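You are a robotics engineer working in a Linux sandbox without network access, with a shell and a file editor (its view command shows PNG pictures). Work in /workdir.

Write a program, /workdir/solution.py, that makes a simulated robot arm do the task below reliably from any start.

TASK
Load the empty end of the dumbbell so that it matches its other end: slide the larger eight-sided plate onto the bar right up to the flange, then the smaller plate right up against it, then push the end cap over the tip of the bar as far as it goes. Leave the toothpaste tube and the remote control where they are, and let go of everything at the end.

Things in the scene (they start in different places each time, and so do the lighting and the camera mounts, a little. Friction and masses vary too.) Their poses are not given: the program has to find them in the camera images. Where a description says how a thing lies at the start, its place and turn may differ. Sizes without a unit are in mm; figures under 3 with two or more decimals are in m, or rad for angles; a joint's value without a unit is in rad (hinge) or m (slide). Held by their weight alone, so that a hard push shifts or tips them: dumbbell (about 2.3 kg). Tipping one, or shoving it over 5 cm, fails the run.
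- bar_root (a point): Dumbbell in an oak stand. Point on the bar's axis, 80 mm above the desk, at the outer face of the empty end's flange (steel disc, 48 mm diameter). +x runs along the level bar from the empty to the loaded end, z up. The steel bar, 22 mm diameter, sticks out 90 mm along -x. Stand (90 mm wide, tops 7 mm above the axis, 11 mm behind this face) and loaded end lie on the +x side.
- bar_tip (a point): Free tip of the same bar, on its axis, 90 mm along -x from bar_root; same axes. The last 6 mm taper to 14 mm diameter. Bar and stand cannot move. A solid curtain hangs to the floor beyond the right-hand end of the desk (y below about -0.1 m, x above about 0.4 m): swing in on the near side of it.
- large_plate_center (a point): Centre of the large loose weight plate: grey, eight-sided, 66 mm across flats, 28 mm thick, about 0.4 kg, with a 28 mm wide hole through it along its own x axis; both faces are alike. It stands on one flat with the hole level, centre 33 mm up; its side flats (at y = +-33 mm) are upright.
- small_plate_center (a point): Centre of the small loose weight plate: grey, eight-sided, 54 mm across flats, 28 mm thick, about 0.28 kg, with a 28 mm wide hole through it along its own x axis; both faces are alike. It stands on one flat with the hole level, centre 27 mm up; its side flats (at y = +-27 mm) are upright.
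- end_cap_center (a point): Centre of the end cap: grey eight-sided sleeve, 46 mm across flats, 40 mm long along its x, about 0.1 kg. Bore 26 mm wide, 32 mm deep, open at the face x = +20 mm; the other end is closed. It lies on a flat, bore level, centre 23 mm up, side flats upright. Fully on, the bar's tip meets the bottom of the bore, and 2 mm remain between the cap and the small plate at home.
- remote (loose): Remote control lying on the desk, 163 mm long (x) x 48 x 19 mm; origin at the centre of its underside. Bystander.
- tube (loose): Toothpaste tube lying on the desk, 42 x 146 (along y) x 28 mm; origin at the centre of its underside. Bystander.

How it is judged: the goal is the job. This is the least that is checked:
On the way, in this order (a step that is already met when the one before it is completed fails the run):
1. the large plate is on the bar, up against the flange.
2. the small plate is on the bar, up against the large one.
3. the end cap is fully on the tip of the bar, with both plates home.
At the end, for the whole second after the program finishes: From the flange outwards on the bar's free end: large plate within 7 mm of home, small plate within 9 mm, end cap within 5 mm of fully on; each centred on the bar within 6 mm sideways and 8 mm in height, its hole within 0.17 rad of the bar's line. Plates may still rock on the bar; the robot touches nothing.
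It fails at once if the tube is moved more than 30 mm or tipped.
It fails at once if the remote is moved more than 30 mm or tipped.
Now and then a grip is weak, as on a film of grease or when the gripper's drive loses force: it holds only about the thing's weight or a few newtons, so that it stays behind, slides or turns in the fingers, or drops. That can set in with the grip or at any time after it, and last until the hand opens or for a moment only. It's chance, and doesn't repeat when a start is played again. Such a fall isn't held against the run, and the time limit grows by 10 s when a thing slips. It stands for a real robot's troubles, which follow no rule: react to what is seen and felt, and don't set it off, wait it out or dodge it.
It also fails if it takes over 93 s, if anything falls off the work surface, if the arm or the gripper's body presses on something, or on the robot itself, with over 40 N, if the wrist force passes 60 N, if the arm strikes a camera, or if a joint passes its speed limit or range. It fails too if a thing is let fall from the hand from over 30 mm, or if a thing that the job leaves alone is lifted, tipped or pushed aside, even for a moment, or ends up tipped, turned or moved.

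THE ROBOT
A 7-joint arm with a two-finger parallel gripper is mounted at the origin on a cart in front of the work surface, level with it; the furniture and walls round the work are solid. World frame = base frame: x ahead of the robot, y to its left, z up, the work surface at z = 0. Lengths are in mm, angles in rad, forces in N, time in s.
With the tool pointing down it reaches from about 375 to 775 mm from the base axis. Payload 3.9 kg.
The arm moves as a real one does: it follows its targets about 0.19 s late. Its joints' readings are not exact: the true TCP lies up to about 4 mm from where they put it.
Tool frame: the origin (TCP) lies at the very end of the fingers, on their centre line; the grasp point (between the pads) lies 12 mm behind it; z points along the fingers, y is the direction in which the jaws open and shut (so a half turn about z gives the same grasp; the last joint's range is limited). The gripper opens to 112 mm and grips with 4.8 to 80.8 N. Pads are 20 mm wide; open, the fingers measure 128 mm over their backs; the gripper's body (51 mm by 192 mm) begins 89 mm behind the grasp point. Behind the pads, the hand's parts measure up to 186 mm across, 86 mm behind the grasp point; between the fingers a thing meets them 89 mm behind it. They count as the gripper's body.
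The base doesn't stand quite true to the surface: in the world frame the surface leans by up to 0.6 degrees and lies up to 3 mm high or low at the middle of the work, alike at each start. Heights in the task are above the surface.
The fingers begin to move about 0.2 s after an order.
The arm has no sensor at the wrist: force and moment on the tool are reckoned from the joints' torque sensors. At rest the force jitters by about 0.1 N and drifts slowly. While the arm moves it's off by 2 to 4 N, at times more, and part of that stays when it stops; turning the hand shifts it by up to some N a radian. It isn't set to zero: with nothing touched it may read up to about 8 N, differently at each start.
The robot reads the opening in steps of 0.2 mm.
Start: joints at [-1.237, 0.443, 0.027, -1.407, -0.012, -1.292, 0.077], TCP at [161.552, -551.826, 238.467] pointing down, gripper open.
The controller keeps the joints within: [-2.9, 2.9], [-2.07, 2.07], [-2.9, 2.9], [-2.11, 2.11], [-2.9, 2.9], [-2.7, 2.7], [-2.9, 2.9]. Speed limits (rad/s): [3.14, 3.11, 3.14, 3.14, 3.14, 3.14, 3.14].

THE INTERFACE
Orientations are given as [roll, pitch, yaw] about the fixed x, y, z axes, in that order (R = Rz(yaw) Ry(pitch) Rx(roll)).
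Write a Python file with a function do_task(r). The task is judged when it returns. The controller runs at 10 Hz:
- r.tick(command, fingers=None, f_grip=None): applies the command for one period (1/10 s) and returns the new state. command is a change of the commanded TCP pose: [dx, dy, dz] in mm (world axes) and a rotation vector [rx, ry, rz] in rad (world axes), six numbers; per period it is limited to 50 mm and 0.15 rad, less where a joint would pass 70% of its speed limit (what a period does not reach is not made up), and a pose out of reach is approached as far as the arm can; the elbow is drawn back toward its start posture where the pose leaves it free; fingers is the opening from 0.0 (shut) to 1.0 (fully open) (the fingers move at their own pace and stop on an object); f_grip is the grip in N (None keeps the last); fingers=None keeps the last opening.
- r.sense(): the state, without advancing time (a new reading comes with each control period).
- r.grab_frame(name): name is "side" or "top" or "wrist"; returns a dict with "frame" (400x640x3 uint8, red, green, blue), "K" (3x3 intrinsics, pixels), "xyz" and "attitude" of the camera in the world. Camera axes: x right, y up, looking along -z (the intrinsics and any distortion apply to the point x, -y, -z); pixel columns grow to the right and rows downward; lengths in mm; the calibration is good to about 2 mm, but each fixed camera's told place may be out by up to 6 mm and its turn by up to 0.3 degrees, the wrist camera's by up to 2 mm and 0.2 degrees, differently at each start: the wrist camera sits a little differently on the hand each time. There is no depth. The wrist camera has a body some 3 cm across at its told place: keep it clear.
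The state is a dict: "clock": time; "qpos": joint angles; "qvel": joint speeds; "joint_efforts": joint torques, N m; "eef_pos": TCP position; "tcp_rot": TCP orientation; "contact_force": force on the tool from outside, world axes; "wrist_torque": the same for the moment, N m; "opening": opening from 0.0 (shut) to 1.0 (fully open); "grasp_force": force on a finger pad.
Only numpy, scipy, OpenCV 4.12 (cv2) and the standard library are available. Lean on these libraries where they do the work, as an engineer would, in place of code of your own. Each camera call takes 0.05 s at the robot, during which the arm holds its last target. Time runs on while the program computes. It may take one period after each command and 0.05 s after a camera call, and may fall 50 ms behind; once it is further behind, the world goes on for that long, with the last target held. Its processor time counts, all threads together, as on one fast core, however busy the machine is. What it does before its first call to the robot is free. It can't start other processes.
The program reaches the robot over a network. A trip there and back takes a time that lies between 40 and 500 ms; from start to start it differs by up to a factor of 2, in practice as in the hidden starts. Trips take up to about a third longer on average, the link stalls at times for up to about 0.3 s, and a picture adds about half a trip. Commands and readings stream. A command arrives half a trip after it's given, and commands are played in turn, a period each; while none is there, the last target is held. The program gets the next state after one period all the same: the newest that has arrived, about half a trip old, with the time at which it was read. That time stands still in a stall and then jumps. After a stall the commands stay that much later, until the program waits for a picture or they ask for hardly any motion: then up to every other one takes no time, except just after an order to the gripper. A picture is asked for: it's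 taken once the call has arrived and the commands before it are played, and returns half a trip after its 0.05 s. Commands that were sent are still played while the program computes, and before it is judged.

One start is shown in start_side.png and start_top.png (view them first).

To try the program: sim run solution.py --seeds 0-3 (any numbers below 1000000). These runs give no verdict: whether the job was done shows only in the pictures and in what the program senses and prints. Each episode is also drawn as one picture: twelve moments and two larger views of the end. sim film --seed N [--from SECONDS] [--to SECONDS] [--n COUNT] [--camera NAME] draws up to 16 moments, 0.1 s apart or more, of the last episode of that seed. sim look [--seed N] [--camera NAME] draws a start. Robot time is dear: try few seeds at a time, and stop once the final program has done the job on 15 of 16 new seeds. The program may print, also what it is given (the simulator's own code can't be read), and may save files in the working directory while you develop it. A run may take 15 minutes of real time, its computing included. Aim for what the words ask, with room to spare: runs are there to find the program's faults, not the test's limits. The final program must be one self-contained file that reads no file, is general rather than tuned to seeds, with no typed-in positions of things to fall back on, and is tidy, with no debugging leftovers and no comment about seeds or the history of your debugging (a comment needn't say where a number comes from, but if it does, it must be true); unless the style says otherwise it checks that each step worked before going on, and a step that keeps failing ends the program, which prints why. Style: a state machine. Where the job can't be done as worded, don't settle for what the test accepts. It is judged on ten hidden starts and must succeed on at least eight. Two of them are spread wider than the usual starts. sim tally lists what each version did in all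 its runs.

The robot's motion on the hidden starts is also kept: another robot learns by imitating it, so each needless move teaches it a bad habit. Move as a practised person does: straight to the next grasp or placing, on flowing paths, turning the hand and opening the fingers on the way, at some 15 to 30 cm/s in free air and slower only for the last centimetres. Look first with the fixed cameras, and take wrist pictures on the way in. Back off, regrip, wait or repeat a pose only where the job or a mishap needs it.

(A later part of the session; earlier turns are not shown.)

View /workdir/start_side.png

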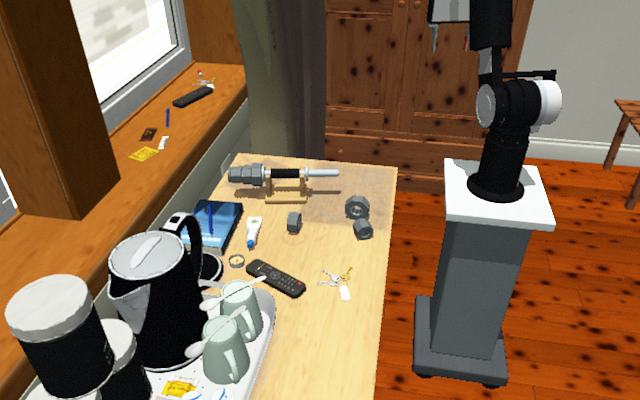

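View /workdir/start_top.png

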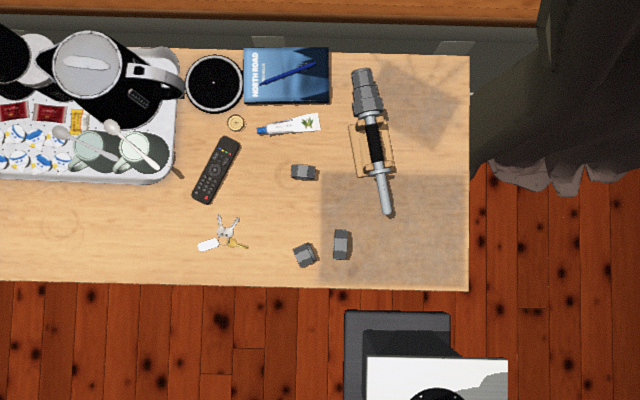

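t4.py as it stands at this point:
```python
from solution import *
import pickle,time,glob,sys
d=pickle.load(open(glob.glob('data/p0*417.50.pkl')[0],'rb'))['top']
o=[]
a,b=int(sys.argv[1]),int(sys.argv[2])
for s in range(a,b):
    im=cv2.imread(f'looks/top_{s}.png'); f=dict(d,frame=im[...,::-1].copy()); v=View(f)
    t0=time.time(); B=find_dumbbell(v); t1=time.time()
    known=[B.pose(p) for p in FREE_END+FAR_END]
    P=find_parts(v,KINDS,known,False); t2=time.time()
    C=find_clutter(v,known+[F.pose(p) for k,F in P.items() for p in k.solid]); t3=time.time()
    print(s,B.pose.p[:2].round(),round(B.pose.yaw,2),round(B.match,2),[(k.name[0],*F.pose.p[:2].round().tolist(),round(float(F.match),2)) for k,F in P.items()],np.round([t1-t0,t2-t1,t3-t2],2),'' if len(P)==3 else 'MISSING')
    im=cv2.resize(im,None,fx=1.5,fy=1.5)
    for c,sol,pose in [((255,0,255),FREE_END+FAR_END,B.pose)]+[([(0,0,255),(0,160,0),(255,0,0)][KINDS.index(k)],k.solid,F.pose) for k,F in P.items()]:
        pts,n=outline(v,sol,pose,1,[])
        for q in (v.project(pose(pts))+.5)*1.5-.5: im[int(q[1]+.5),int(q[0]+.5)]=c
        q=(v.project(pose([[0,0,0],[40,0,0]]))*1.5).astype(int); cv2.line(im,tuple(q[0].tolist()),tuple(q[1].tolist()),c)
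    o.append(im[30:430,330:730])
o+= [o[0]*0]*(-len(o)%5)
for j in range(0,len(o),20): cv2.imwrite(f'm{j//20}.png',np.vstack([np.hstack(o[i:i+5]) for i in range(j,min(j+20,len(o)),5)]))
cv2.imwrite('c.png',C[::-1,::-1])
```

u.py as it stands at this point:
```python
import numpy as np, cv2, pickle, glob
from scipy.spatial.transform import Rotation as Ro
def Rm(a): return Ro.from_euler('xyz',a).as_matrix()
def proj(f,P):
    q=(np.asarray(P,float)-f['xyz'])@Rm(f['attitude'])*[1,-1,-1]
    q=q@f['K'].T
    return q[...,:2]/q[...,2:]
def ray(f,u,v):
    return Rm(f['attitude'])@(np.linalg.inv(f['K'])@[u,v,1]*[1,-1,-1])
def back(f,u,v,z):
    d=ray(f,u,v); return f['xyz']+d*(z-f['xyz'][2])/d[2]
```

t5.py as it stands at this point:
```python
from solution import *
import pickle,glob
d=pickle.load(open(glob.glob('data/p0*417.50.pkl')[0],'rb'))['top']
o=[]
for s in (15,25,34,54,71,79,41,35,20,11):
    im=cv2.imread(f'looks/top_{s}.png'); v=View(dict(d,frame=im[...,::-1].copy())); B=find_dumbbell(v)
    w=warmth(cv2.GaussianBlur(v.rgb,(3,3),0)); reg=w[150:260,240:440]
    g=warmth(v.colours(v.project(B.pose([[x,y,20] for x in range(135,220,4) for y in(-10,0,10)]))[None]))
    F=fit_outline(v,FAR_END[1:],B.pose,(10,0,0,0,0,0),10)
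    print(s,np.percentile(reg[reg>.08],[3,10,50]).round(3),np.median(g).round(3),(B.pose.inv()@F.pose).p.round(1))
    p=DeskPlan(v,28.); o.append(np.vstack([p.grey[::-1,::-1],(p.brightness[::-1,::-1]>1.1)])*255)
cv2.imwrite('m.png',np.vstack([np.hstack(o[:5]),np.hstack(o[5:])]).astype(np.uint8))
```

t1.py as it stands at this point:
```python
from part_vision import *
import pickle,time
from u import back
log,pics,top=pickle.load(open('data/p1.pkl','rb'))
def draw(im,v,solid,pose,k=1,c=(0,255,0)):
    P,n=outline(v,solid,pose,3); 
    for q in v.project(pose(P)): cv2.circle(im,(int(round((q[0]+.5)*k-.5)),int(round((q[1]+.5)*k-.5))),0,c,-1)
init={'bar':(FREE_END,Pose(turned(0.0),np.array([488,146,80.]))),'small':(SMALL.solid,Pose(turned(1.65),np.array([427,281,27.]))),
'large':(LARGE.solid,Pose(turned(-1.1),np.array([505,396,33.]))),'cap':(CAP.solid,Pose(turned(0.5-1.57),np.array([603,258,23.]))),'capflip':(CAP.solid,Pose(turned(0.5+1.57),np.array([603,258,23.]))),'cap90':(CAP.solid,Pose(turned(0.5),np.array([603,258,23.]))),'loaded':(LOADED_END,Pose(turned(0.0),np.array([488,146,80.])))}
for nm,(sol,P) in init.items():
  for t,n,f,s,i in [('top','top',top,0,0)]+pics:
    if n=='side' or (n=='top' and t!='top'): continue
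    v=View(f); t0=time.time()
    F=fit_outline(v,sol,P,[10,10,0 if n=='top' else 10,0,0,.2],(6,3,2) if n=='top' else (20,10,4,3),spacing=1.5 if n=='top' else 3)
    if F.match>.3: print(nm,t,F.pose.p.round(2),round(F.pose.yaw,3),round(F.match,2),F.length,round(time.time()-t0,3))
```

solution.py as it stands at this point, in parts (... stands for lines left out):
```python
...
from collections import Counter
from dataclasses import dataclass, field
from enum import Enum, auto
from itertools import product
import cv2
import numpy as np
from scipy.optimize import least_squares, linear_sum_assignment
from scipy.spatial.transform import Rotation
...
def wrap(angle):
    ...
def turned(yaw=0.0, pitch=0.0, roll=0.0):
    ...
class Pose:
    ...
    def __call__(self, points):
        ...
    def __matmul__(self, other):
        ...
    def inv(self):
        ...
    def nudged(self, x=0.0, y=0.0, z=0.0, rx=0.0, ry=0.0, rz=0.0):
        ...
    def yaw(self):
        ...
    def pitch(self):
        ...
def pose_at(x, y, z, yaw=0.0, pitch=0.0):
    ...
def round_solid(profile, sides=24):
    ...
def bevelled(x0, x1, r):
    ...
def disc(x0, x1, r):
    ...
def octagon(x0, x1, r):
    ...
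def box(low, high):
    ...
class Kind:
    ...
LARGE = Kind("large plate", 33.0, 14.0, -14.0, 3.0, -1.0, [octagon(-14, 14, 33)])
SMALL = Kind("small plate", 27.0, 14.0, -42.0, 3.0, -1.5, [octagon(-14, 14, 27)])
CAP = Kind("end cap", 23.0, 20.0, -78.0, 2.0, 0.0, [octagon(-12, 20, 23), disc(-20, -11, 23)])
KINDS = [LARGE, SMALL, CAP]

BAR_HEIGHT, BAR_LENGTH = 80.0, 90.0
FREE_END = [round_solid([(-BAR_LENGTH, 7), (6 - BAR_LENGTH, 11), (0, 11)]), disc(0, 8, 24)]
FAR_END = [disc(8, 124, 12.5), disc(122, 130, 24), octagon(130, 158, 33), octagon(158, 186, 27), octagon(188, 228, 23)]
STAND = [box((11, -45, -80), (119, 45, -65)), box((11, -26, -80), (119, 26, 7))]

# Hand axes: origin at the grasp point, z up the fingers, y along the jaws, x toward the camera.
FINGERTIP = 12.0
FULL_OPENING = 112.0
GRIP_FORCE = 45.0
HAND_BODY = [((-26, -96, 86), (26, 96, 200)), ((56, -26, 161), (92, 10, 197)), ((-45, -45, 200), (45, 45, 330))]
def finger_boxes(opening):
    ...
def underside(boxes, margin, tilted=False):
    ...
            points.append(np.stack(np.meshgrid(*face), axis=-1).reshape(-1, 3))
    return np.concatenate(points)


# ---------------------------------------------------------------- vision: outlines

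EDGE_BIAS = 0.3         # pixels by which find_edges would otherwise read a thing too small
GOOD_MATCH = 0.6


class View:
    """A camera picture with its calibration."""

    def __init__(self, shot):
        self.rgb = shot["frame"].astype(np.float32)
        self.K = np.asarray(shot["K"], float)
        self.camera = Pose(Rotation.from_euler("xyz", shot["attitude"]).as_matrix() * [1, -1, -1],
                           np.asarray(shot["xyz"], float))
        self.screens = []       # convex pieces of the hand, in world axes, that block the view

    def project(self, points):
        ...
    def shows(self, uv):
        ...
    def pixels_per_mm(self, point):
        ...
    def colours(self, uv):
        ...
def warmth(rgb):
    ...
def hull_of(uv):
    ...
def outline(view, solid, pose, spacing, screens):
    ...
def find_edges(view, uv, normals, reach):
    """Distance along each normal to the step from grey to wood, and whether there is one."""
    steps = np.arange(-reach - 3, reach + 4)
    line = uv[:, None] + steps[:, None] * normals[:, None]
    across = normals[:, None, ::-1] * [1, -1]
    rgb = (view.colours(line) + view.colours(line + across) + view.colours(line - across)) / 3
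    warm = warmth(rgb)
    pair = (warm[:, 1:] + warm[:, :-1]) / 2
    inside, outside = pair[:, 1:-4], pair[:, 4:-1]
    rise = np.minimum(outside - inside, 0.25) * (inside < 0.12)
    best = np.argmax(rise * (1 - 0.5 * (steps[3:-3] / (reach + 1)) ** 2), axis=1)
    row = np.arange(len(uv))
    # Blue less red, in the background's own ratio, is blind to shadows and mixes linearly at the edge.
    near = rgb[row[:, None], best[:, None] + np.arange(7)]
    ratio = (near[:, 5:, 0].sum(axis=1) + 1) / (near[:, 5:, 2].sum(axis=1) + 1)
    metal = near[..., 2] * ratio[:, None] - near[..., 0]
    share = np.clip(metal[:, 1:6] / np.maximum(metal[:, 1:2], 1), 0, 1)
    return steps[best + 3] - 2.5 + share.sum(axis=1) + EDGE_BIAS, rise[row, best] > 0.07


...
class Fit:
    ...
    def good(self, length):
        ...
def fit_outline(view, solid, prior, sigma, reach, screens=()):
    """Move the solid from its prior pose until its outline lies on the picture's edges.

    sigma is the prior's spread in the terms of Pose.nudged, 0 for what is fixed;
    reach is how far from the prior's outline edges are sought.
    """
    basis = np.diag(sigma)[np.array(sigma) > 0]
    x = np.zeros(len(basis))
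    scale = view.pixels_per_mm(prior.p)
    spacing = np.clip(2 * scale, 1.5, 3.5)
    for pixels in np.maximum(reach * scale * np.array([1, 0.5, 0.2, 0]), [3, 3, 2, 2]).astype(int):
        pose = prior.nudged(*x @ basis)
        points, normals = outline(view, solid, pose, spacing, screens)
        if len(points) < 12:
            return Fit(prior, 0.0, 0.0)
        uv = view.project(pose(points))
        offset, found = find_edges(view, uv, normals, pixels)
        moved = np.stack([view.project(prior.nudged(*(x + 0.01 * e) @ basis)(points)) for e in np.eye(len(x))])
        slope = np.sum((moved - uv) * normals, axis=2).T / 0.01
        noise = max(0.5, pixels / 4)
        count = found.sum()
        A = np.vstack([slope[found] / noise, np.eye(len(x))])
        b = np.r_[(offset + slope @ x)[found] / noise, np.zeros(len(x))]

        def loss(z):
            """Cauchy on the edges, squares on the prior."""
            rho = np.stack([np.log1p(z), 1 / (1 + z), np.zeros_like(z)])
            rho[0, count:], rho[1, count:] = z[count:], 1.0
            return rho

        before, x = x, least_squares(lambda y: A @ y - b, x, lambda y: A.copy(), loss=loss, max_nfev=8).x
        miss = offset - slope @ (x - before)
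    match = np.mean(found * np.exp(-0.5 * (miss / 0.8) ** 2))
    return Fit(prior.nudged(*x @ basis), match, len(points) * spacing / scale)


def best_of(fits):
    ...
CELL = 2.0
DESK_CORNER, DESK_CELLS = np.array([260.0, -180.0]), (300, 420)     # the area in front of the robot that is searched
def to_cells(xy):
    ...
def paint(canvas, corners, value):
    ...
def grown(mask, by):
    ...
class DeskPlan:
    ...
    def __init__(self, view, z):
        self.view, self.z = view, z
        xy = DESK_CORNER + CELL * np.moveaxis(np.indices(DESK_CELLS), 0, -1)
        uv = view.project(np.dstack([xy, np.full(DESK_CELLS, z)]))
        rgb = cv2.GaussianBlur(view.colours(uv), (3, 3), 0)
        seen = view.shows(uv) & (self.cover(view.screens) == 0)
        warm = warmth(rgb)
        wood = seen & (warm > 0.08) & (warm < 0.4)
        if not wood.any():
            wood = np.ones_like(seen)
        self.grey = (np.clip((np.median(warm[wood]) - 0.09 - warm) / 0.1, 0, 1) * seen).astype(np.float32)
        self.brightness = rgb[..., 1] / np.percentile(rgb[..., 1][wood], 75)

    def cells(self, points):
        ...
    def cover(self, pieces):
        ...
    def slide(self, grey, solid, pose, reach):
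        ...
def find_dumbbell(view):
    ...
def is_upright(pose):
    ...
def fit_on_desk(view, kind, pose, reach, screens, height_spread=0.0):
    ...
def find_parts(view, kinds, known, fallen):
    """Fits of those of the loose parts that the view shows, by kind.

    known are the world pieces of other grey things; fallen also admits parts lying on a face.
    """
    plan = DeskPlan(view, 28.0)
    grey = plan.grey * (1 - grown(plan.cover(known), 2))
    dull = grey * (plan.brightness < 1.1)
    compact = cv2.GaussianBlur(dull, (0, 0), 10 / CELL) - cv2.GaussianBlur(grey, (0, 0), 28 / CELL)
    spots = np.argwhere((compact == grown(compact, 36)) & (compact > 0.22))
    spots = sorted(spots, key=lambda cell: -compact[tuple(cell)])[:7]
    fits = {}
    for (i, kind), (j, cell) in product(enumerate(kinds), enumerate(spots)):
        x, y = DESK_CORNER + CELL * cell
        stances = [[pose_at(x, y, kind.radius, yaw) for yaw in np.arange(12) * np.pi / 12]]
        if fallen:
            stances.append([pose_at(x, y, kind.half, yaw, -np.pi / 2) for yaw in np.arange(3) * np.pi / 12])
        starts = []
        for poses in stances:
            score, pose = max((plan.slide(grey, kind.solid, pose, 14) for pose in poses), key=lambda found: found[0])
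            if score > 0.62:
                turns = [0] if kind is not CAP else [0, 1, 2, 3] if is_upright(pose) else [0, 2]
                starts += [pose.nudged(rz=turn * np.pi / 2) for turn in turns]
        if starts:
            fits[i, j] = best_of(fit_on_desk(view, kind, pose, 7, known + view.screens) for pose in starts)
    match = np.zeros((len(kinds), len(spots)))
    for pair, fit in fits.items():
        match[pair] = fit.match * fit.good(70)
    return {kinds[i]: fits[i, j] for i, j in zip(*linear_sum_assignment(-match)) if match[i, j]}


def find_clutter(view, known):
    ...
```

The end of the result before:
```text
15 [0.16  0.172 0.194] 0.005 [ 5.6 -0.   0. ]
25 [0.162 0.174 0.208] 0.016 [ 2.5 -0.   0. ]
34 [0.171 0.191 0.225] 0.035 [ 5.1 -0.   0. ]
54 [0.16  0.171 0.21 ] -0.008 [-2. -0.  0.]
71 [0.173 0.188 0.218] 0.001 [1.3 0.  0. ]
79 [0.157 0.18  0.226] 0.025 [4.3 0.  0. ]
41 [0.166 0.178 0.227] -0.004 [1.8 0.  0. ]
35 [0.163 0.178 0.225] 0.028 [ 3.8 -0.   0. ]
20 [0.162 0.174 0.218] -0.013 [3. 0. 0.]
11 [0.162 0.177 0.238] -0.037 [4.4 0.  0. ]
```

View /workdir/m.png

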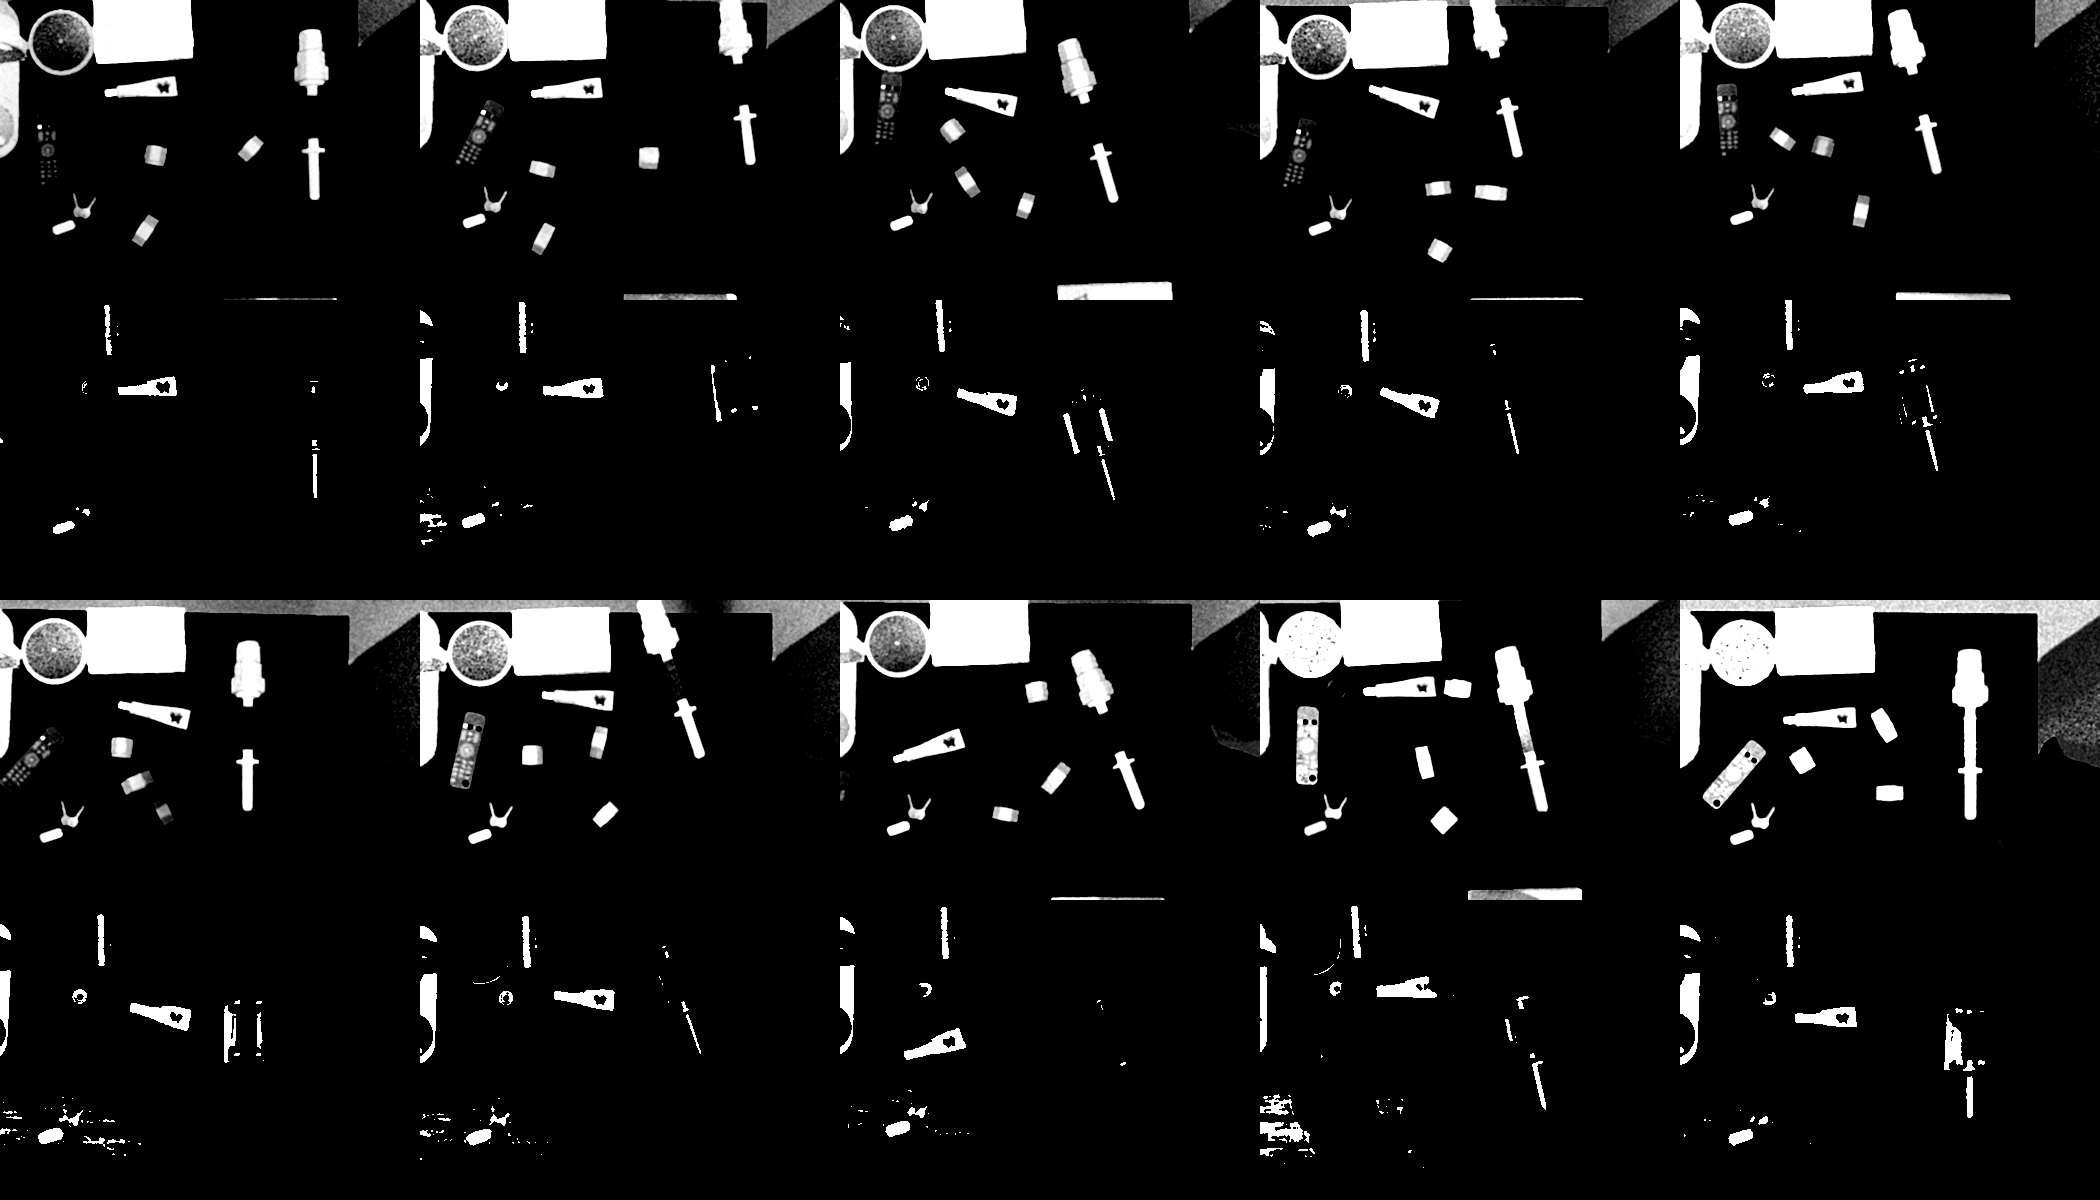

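```bash
cd /workdir; python3 - <<'E'
s=open('solution.py').read()
s=s.replace('''        self.rgb = shot["frame"].astype(np.float32)
''','''        frame = shot["frame"].astype(np.float32)
        coarse = cv2.resize(frame, None, fx=0.25, fy=0.25, interpolation=cv2.INTER_AREA).reshape(-1, 3)
        black = coarse[np.argsort(coarse.sum(axis=1))[:100]].mean(axis=0)
        self.rgb = np.maximum(frame - black, 0)
''')
s=s.replace('''        wood = seen & (warm > 0.08) & (warm < 0.4)
''','''        wood = seen & (warm > 0.08) & (warm < 0.4) & (rgb[..., 0] > 90)
''')
s=s.replace("(np.median(warm[wood]) - 0.09 - warm) / 0.1","(np.percentile(warm[wood], 15) - 0.04 - warm) / 0.06")
s=s.replace('''disc(8, 124, 12.5), disc(122, 130, 24), octagon(130, 158, 33), octagon(158, 186, 27), octagon(188, 228, 23)''','''disc(8, 126, 12.5), disc(124, 132, 24), octagon(132, 160, 33), octagon(160, 188, 27), octagon(190, 230, 23)''').replace('(119,','(121,')
open('solution.py','w').write(s)
E
python3 t5.py; OMP_NUM_THREADS=1 python3 t4.py 0 80 > t4.out; grep -c . t4.out; grep MISS t4.out; grep -E ", 0\.[67][0-9]?\)" t4.out
```

View /workdir/m.png

```text
15 [0.161 0.174 0.199] -0.012 [3.7 0.  0. ]
25 [0.177 0.19  0.227] 0.018 [-2.2  0.   0. ]
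34 [0.17  0.186 0.225] 0.005 [3. 0. 0.]
54 [0.167 0.178 0.219] -0.006 [-4.1  0.   0. ]
71 [0.181 0.2   0.233] 0.001 [-0.8 -0.   0. ]
79 [0.17  0.191 0.243] 0.005 [2.4 0.  0. ]
41 [0.178 0.192 0.244] -0.006 [-0.3  0.   0. ]
35 [0.16  0.177 0.231] -0.001 [ 1.9 -0.   0. ]
20 [0.175 0.191 0.239] -0.011 [1. 0. 0.]
11 [0.17  0.185 0.246] -0.036 [2.5 0.  0. ]
80
79 [527. 169.] -0.0 0.87 [('l', 494.0, 383.0, 0.85), ('e', 564.0, 416.0, 0.86)] [0.07 0.18 0.01] MISSING
5 [523. 173.] 0.13 0.83 [('l', 442.0, 393.0, 0.75), ('s', 458.0, 208.0, 0.93), ('e', 534.0, 437.0, 0.74)] [0.08 0.26 0.01] 
9 [634.  94.] 0.3 0.86 [('l', 541.0, 195.0, 0.95), ('s', 384.0, 348.0, 0.94), ('e', 493.0, 403.0, 0.77)] [0.07 0.25 0.01] 
19 [591.  30.] 0.05 0.84 [('l', 373.0, 355.0, 0.88), ('s', 619.0, 341.0, 0.84), ('e', 451.0, 412.0, 0.73)] [0.07 0.22 0.01] 
21 [505. 156.] 0.01 0.84 [('l', 590.0, 308.0, 0.77), ('s', 344.0, 342.0, 0.87), ('e', 497.0, 316.0, 0.87)] [0.08 0.2  0.01] 
22 [541. 104.] 0.25 0.84 [('l', 481.0, 372.0, 0.78), ('s', 367.0, 294.0, 0.94), ('e', 561.0, 261.0, 0.84)] [0.08 0.25 0.01] 
25 [614.  20.] 0.13 0.84 [('l', 382.0, 413.0, 0.78), ('s', 521.0, 414.0, 0.88), ('e', 543.0, 201.0, 0.91)] [0.08 0.19 0.01] 
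29 [539.  28.] 0.11 0.9 [('l', 560.0, 245.0, 0.93), ('s', 541.0, 375.0, 0.87), ('e', 533.0, 472.0, 0.78)] [0.08 0.28 0.01] 
31 [562.  45.] 0.19 0.86 [('l', 524.0, 326.0, 0.85), ('s', 542.0, 484.0, 0.78), ('e', 378.0, 327.0, 0.83)] [0.09 0.28 0.01] 
32 [596.  60.] 0.14 0.84 [('l', 488.0, 295.0, 0.93), ('s', 618.0, 380.0, 0.88), ('e', 370.0, 397.0, 0.78)] [0.08 0.26 0.02] 
34 [539. 142.] 0.28 0.89 [('l', 495.0, 404.0, 0.91), ('s', 447.0, 288.0, 0.96), ('e', 597.0, 434.0, 0.68)] [0.07 0.29 0.01] 
35 [524.  98.] 0.37 0.86 [('l', 503.0, 227.0, 0.97), ('s', 430.0, 328.0, 0.97), ('e', 675.0, 265.0, 0.7)] [0.07 0.24 0.01] 
36 [572.   5.] 0.18 0.87 [('l', 600.0, 238.0, 0.84), ('s', 430.0, 185.0, 0.94), ('e', 530.0, 471.0, 0.76)] [0.08 0.25 0.01] 
41 [624. 133.] 0.33 0.9 [('l', 574.0, 302.0, 0.89), ('s', 430.0, 289.0, 0.95), ('e', 550.0, 434.0, 0.76)] [0.08 0.26 0.01] 
64 [540.  67.] 0.12 0.88 [('l', 543.0, 267.0, 0.87), ('s', 369.0, 316.0, 0.96), ('e', 336.0, 403.0, 0.71)] [0.07 0.26 0.01] 
66 [527.  38.] 0.26 0.79 [('l', 536.0, 436.0, 0.76), ('s', 631.0, 333.0, 0.84), ('e', 458.0, 205.0, 0.91)] [0.07 0.23 0.01] 
71 [595. 171.] 0.24 0.86 [('l', 437.0, 296.0, 0.89), ('s', 581.0, 454.0, 0.84), ('e', 568.0, 373.0, 0.77)] [0.06 0.19 0.01] 
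[ WARN:0@28.968] global loadsave.cpp:1063 imwrite_ Unsupported depth image for selected encoder is fallbacked to CV_8U.
```

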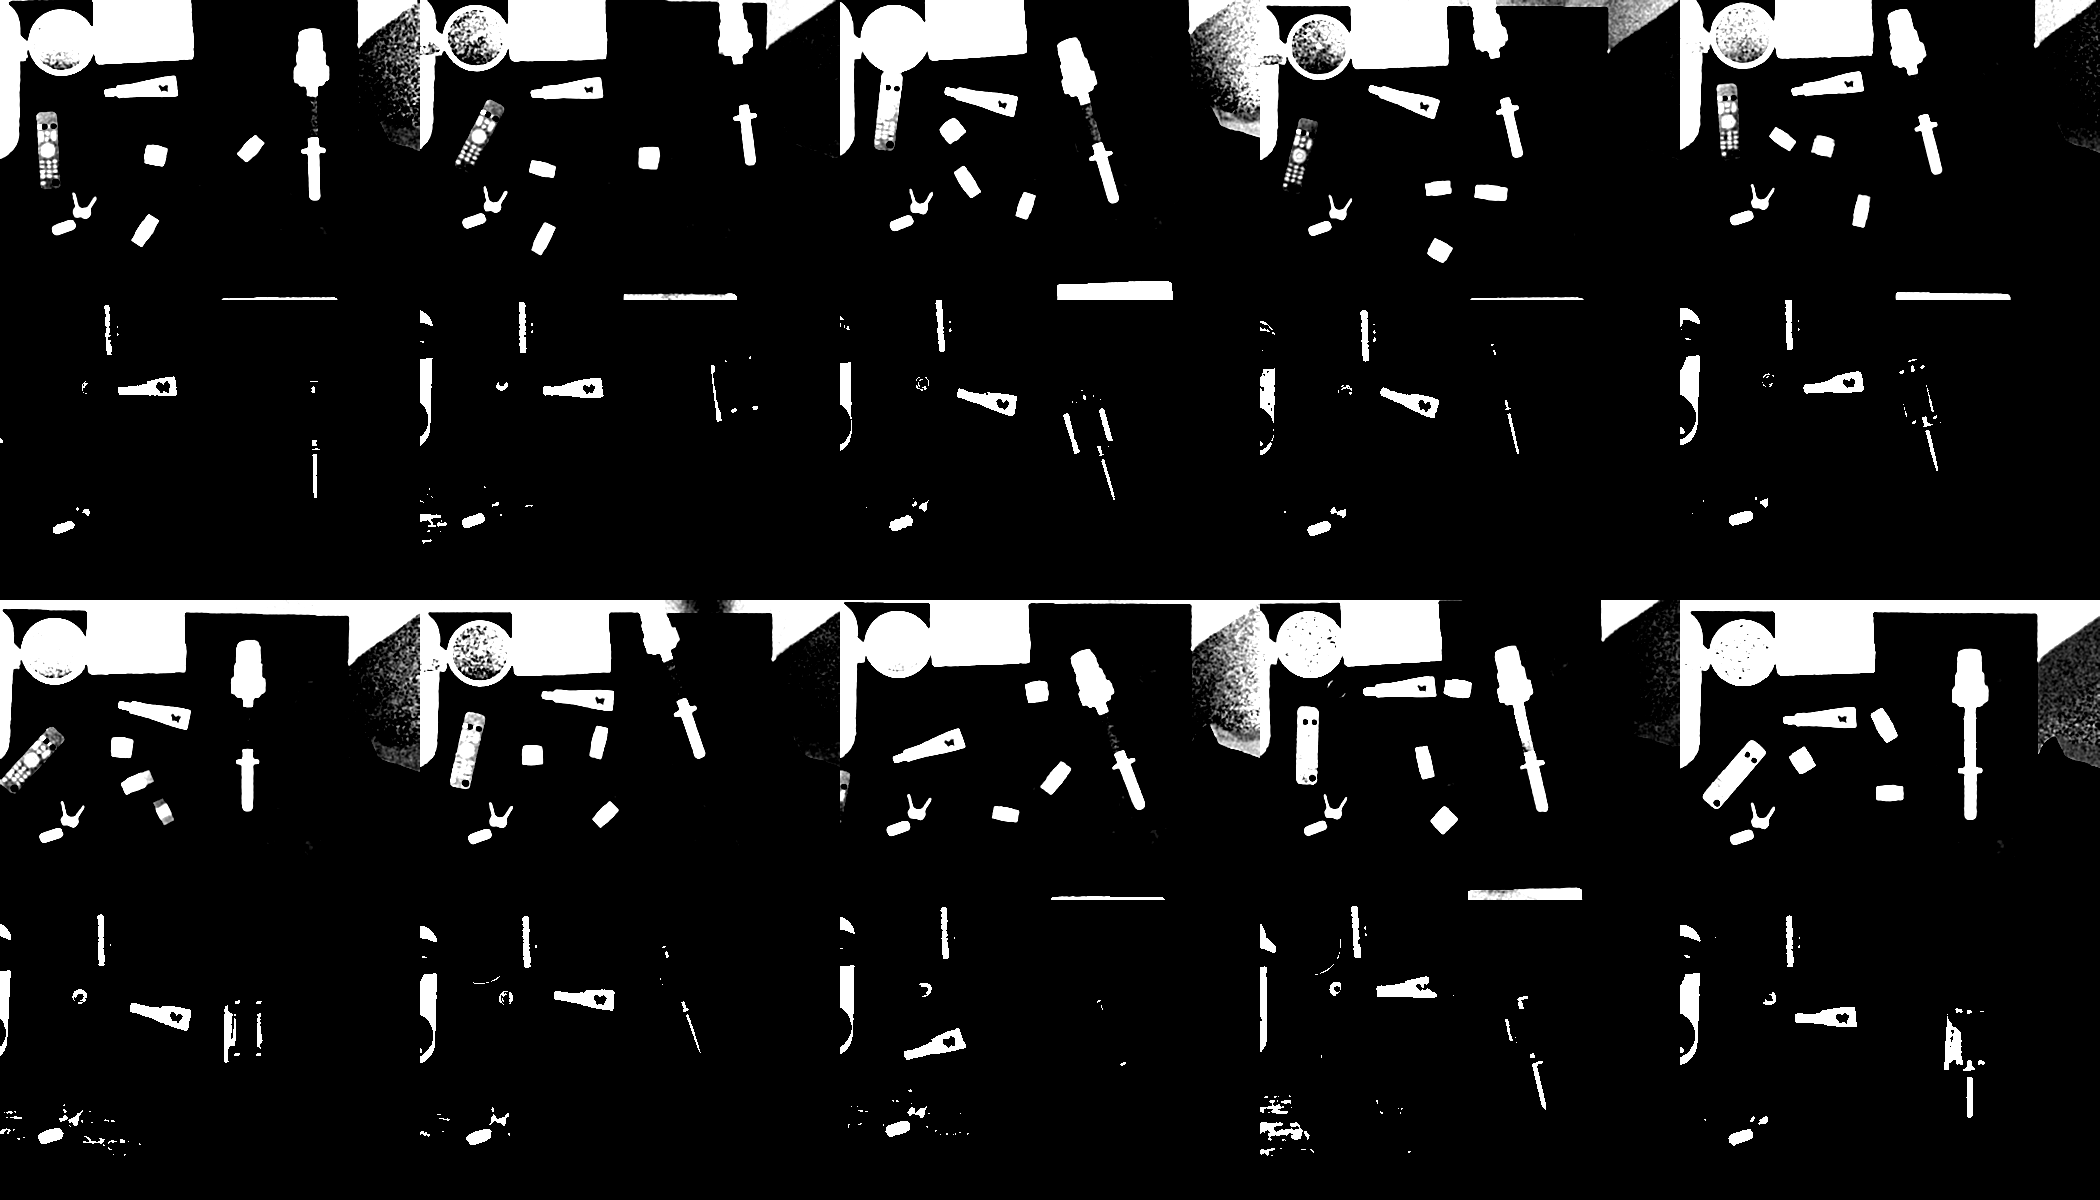

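```bash
cd /workdir; sed -i 's/^FAR_END = .*/FAR_END = [disc(8, 128, 12.5), disc(126, 134, 24), octagon(134, 162, 33), octagon(162, 190, 27), octagon(192, 232, 23)]/; s/(121, /(123, /g' solution.py; cat > t6.py <<'E'
from solution import *
import pickle,glob
def show(f,sol,pose,S=400,scr=(),txt='',sp=1.5):
    v=View(f); P,n=outline(v,sol,pose,sp,scr); uv=v.project(pose(P)); off,fd=find_edges(v,uv,n,3)
    lo=np.maximum(uv.min(0)-8,0).astype(int); w=int((uv.max(0)-lo).max()+8); k=S/w
    im=cv2.warpAffine(f['frame'][...,::-1],np.array([[k,0,-lo[0]*k],[0,k,-lo[1]*k]]),(S,S),flags=cv2.INTER_CUBIC)
    for q,o,nn,ok in zip(uv,off,n,fd):
        a=(q-lo)*k; cv2.circle(im,tuple(a.round().astype(int).tolist()),1,(0,255,0) if ok else (255,0,0),-1)
        if ok: cv2.line(im,tuple(a.round().astype(int).tolist()),tuple((a+nn*o*k).round().astype(int).tolist()),(0,0,255))
    q=((v.project(pose([[0,0,0],[30,0,0]]))-lo)*k).astype(int); cv2.arrowedLine(im,tuple(q[0].tolist()),tuple(q[1].tolist()),(0,255,255))
    cv2.putText(im,txt,(3,15),0,.5,(255,255,255),1)
    return im
if __name__=='__main__':
  d=pickle.load(open(glob.glob('data/p0*417.50.pkl')[0],'rb'))['top']
  o=[]
  for s,k in [(5,CAP),(5,LARGE),(9,CAP),(19,CAP),(34,CAP),(35,CAP),(64,CAP),(66,LARGE),(41,CAP),(79,None)]:
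    im=cv2.imread(f'looks/top_{s}.png'); f=dict(d,frame=im[...,::-1].copy()); v=View(f); B=find_dumbbell(v)
    P=find_parts(v,KINDS,[B.pose(p) for p in FREE_END+FAR_END],False)
    if k: o.append(show(f,k.solid,P[k].pose,txt=f'{s} {P[k].match:.2f}'))
    else: o.append(im[:,120:520])
  cv2.imwrite('m.png',np.vstack([np.hstack(o[:5]),np.hstack(o[5:])]))
E
python3 t6.py
```

View /workdir/m.png

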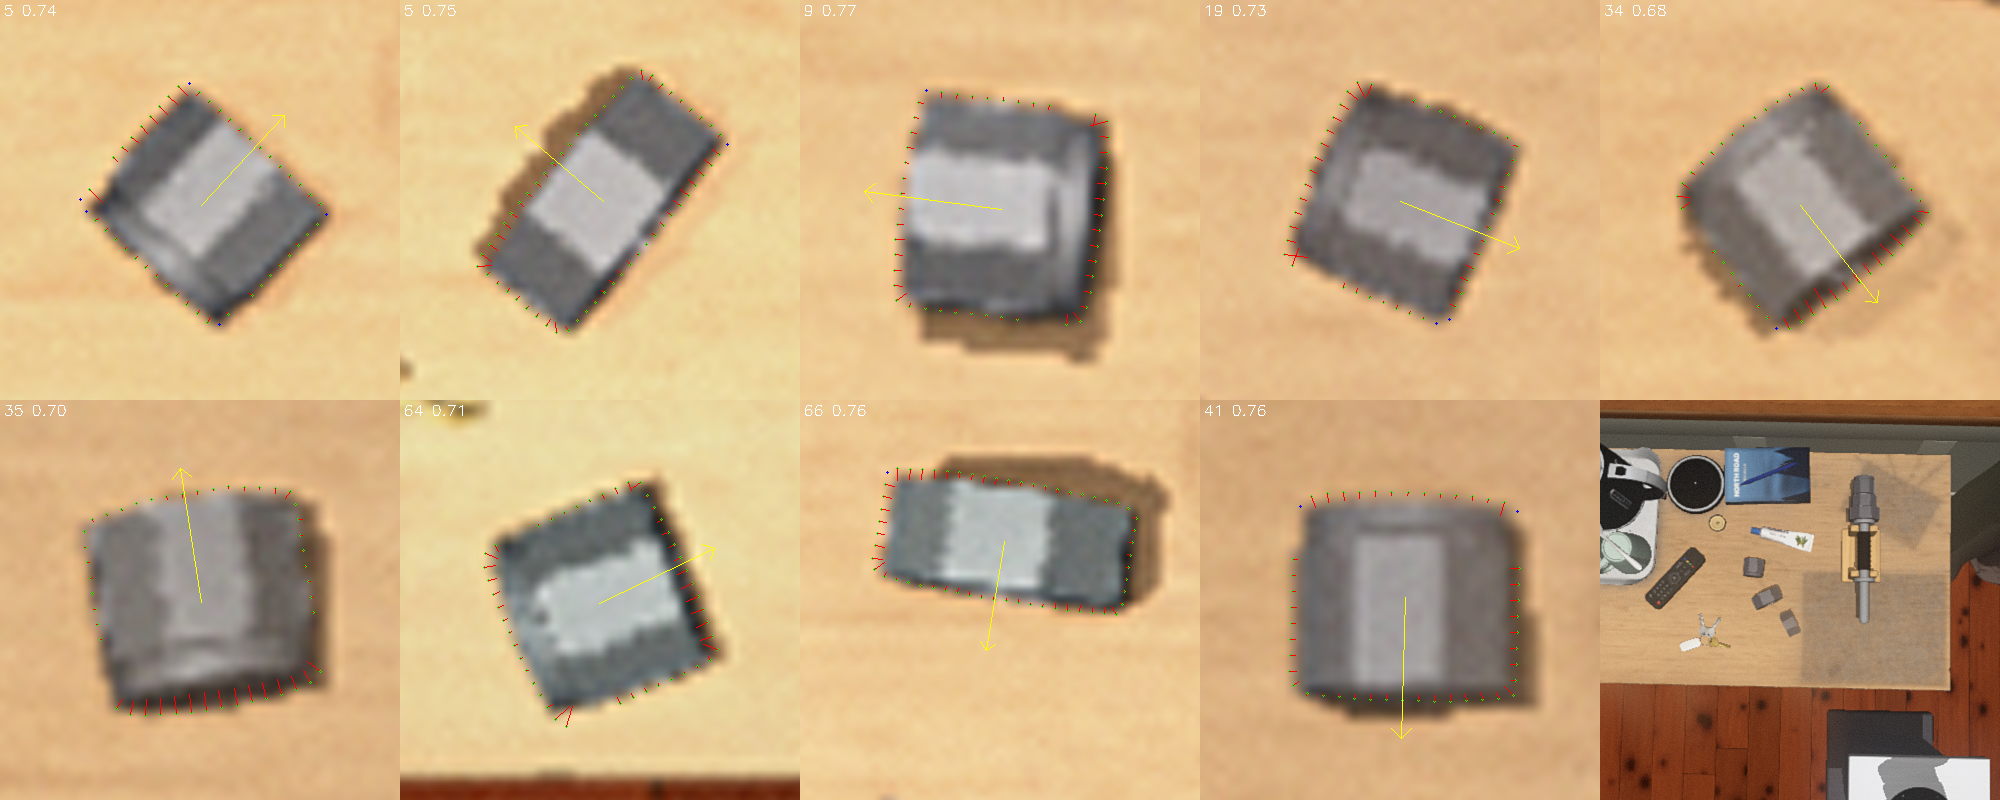

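```bash
cd /workdir; python3 - <<'E'
s=open('solution.py').read()
s=s.replace("15) - 0.04 - warm) / 0.06","15) - 0.025 - warm) / 0.06").replace("(inside < 0.12)","(inside < 0.15)").replace("score > 0.62","score > 0.5").replace("compact > 0.22","compact > 0.15")
s=s.replace("(miss / 0.8) ** 2","(miss / max(0.8, 2.3 * scale * (scale < 0.6))) ** 2") if 0 else s
s=s.replace("GOOD_MATCH = 0.6","GOOD_MATCH = 0.55")
s+='''

# ---------------------------------------------------------------- what is known of the desk

class Scene:
    """Poses of the dumbbell and the parts, and the heights that the hand must stay above."""

    def __init__(self, bar, parts, clutter):
        self.bar = bar
        self.parts = parts                      # pose by kind, for those on the desk or on the bar
        self.clutter = clutter
        self.loaded = []
        self.free_spots = [pose.p[:2] for pose in parts.values()]
        self.unconfirmed = {"bar", *parts}      # placed by the top camera only

    def pieces(self, but=None):
        """World pieces of all the grey things except the one named."""
        pieces = [*map(self.bar, FAR_END if but == "bar" else FREE_END + FAR_END)]
        return pieces + [pose(piece) for kind, pose in self.parts.items() if kind is not but for piece in kind.solid]

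    def confirm(self, thing, pose):
        """Take a wrist measurement.  The first one also shows the top camera's error, which is the same for all."""
        old = self.bar if thing == "bar" else self.parts.get(thing)
        first = "bar" in self.unconfirmed and self.unconfirmed.issuperset(self.parts) and old is not None
        if first:
            shift = pose.p - old.p
            self.bar = Pose(self.bar.R, self.bar.p + shift)
            self.parts = {kind: Pose(part.R, part.p + shift) for kind, part in self.parts.items()}
            self.clutter = np.roll(self.clutter, np.round(shift[:2] / CELL).astype(int), axis=(0, 1))
        self.unconfirmed.discard(thing)
        if thing == "bar":
            self.bar = pose
        else:
            self.parts[thing] = pose

    def desk_height(self):
        return self.bar.p[2] - BAR_HEIGHT

    def heights(self, but=None):
        heights = self.clutter.copy()
        for piece in self.pieces(but) + [*map(self.bar, STAND)]:
            layer = np.zeros_like(heights)
            paint(layer, to_cells(piece), piece[:, 2].max())
            heights = np.maximum(heights, layer)
        return heights


def lift_needed(heights, points):
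    """How far the points must rise to be above everything; negative if they are clear by that much."""
    column, row = np.clip(np.round(to_cells(points)).astype(int), 0, np.array(DESK_CELLS[::-1]) - 1).T
    return np.max(heights[row, column] - points[:, 2])


def crowding(heights, hand, shapes):
    """Cost of a hand pose: the number of its shapes, one for each margin, that do not fit."""
    return sum(lift_needed(heights, hand(points)) > -3 for points in shapes)


def hand_shapes(opening, tilted=False):
    return [underside(finger_boxes(opening) + HAND_BODY, margin, tilted) for margin in (0, 2, 4, 7)]


# ---------------------------------------------------------------- motion

PERIOD = 0.1
TRAVEL_SPEED, LIFT_SPEED, TURN_SPEED = 280.0, 180.0, 1.3
UP = np.array([0, 0, 1, 0, 0.0])


class Slipped(Exception):
    """The fingers have closed on less than the part."""


class GaveUp(Exception):
    pass


def stroke(change, speed, shortest=3):
    """Steps, one per period, of a smooth movement by (x, y, z, yaw, pitch)."""
    cruise = max(np.linalg.norm(change[:3]) / speed, np.linalg.norm(change[3:]) / TURN_SPEED) / PERIOD
    ramp = min(4.0, 1.5 * np.sqrt(cruise) + 0.5)
    count = max(shortest, int(np.ceil(cruise + ramp)))
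    middle = np.arange(count) + 0.5
    weight = np.sin(np.pi / 2 * np.minimum(np.minimum(middle, count - middle) / ramp, 1)) ** 2
    return np.outer(weight / weight.sum(), change)


def within_wrist_range(x, y, yaw):
    """The same heading, numbered so that the last joint reaches it without passing its stop."""
    outward = np.arctan2(y, x)
    return outward + wrap(yaw - outward)


class Arm:
    """Moves the hand, given as (x, y, z, yaw, pitch) of the grasp point, by strokes that may overlap."""

    TOOL = Pose(turned(roll=np.pi), np.array([0, 0, -FINGERTIP]))

    def __init__(self, robot):
        self.robot = robot
        self.state = robot.sense()
        self.command = self.measured()
        self.plan = np.zeros((0, 5))
        self.jaws = FULL_OPENING
        self.held_width = None
        self.mount = self.hand().inv() @ View(robot.grab_frame("wrist")).camera

    def hand(self):
        return Pose(Rotation.from_euler("xyz", self.state["tcp_rot"]).as_matrix(),
                    np.asarray(self.state["eef_pos"], float)) @ self.TOOL.inv()

    def measured(self):
        hand = self.hand()
        return np.r_[hand.p, hand.yaw, hand.pitch]

    def error(self, target):
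        error = target - self.measured()
        return np.r_[error[:3], wrap(error[3:])]

    def force(self):
        return np.asarray(self.state["contact_force"], float)

    def opening(self):
        return self.state["opening"] * FULL_OPENING

    def goal(self):
        return self.command + self.plan.sum(axis=0)

    def add(self, steps, start=0):
        start = max(start, 0)
        end = start + len(steps)
        self.plan = np.pad(self.plan, ((0, max(0, end - len(self.plan))), (0, 0)))
        self.plan[start:end] += steps

    def brake(self):
        self.plan = self.plan[:1] * np.array([[0.6], [0.2]]) if len(self.plan) else self.plan

    def tick(self, extra=0.0):
        step = self.plan[:1].sum(axis=0) + extra
        self.plan = self.plan[1:]
        step = step / max(1.0, np.linalg.norm(step[:3]) / 49, np.linalg.norm(step[3:]) / 0.149)
        before, after = pose_at(*self.command) @ self.TOOL, pose_at(*self.command + step) @ self.TOOL
        turn = Rotation.from_matrix(after.R @ before.R.T).as_rotvec()
        self.state = self.robot.tick([*after.p - before.p, *turn], self.jaws / FULL_OPENING, GRIP_FORCE)
        self.command = self.command + step
        if self.held_width and self.opening() < self.held_width - 3:
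            raise Slipped

    def play(self, leave=0):
        while len(self.plan) > leave:
            self.tick()

    def wait(self, done, most):
        """Go on with the plan, or hold still, until done() or for at most so long."""
        for _ in range(round(most / PERIOD)):
            if done():
                return True
            self.tick()
        return done()

    def arrive(self, target, tolerance):
        """Finish the plan and wait for the hand to get to the target; make up for what the arm left out."""
        def there():
            error = self.error(target)
            return np.linalg.norm(error[:3]) < tolerance and np.abs(error[3:]).max() < 0.03

        self.play()
        if not self.wait(there, 0.9):
            self.add(stroke(self.error(target), LIFT_SPEED))
            self.play()
            self.wait(there, 0.6)

    def look(self):
        """A wrist picture, and the pose of the hand when it was taken."""
        view = View(self.robot.grab_frame("wrist"))
        hand = view.camera @ self.mount.inv()
        body = ((-26, -96, 86), (26, 96, 110))
        view.screens = [hand(box(*corners)) for corners in finger_boxes(self.opening()) + [body]]
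        return view, hand

    def travel(self, goal, heights, shape, jaws=None):
        """Plan a flowing move that lifts the shape over whatever lies in the way.

        The fingers are set to jaws once they are clear of the place where they start.
        """
        start, busy = self.goal(), len(self.plan)
        level = stroke((goal - start) * (1 - UP), TRAVEL_SPEED)
        path = start + np.cumsum(level, axis=0)
        floor = np.array([lift_needed(heights, pose_at(x, y, 0, yaw, pitch)(shape)) + 12
                          for x, y, _, yaw, pitch in path])
        for end in (start, goal):
            near = np.linalg.norm((path - end) * [1, 1, 0, 60, 60], axis=1) < 3
            floor[near] = np.minimum(floor[near], end[2])
        top = max(floor.max(), start[2], goal[2])
        rise, sink = stroke((top - start[2]) * UP, LIFT_SPEED), stroke((goal[2] - top) * UP, LIFT_SPEED)

        def clear(steps, z, lead):
            """Whether the path stays above the floor if these steps, from height z, begin lead periods before it."""
            levels = np.r_[z, z + np.cumsum(steps[:, 2])]
            return np.all(levels[np.clip(np.arange(len(path)) + lead + 1, 0, len(steps))] > floor - 0.1)

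        delay = next(lead for lead in range(len(rise) + 1) if clear(rise, start[2], lead))
        earliest = max(0, len(level) - len(sink))
        descent = next(lag for lag in range(earliest, len(level) + 1) if clear(sink, top, -lag))
        begin = max(busy - 4, 0)
        self.add(rise, begin)
        self.add(level, begin + delay)
        self.add(sink, begin + delay + descent)
        if jaws is not None:
            self.play(leave=len(self.plan) - begin - delay - 2)
            self.jaws = jaws
'''
open('solution.py','w').write(s)
E
OMP_NUM_THREADS=1 python3 t4.py 0 80 > t4b.out; grep MISS t4b.out; diff <(sed -E 's/, 0\.[0-9]+\)/)/g; s/\] \[0.*//' t4.out) <(sed -E 's/, 0\.[0-9]+\)/)/g; s/\] \[0.*//' t4b.out) | grep '^>' | wc -l; tail -3 t4b.out
cat > fk.py <<'E'
from u import *
from scipy.optimize import least_squares
log,pics,top=pickle.load(open('data/p1.pkl','rb'))
Q=np.array([s['qpos'] for c,s in log])[::3];P=np.array([s['eef_pos'] for c,s in log])[::3];R=Ro.from_euler('xyz',[s['tcp_rot'] for c,s in log][::3])
import itertools
for sg in itertools.product((1,-1),repeat=7):
    Rs=[Ro.identity(len(Q))]
    for j,a in enumerate('zyzyzyz'): Rs.append(Rs[-1]*Ro.from_euler(a,sg[j]*Q[:,j]))
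    e=(Rs[-1].inv()*R); 
    if (e*e.mean().inv()).magnitude().max()<.02:
        A=np.concatenate([Rs[i].as_matrix()[:,:,c][:,:,None] for i,c in[(0,2),(3,2),(3,0),(3,1),(5,2),(4,0),(4,1),(7,2),(6,0),(6,1),(1,0)]],2).reshape(-1,11)
        x=np.linalg.lstsq(A,P.ravel(),rcond=None)[0]; print(sg,e.mean().as_euler('xyz').round(3),x.round(1),np.abs(A@x-P.ravel()).max())
E
python3 fk.py
```

```text
14
77 [561.  28.] 0.14 0.84 [('l', 660.0, 283.0, 0.83), ('s', 455.0, 315.0, 0.98), ('e', 379.0, 393.0, 0.81)] [0.08 0.43 0.01] 
78 [580. 139.] 0.33 0.89 [('l', 381.0, 288.0, 0.97), ('s', 429.0, 380.0, 0.92), ('e', 517.0, 263.0, 0.94)] [0.07 0.42 0.01] 
79 [527. 169.] -0.0 0.87 [('l', 494.0, 383.0, 0.92), ('s', 436.0, 332.0, 0.88), ('e', 564.0, 416.0, 0.88)] [0.08 0.33 0.01] 
(1, 1, 1, -1, 1, -1, 1) [0.    0.    3.142] [368.7 414.9   0.6   9.2 387.6  70.9   9.2 338.7 -12.  -61.4  48.5] 47.33262696365688
[ WARN:0@39.038] global loadsave.cpp:1063 imwrite_ Unsupported depth image for selected encoder is fallbacked to CV_8U.
```

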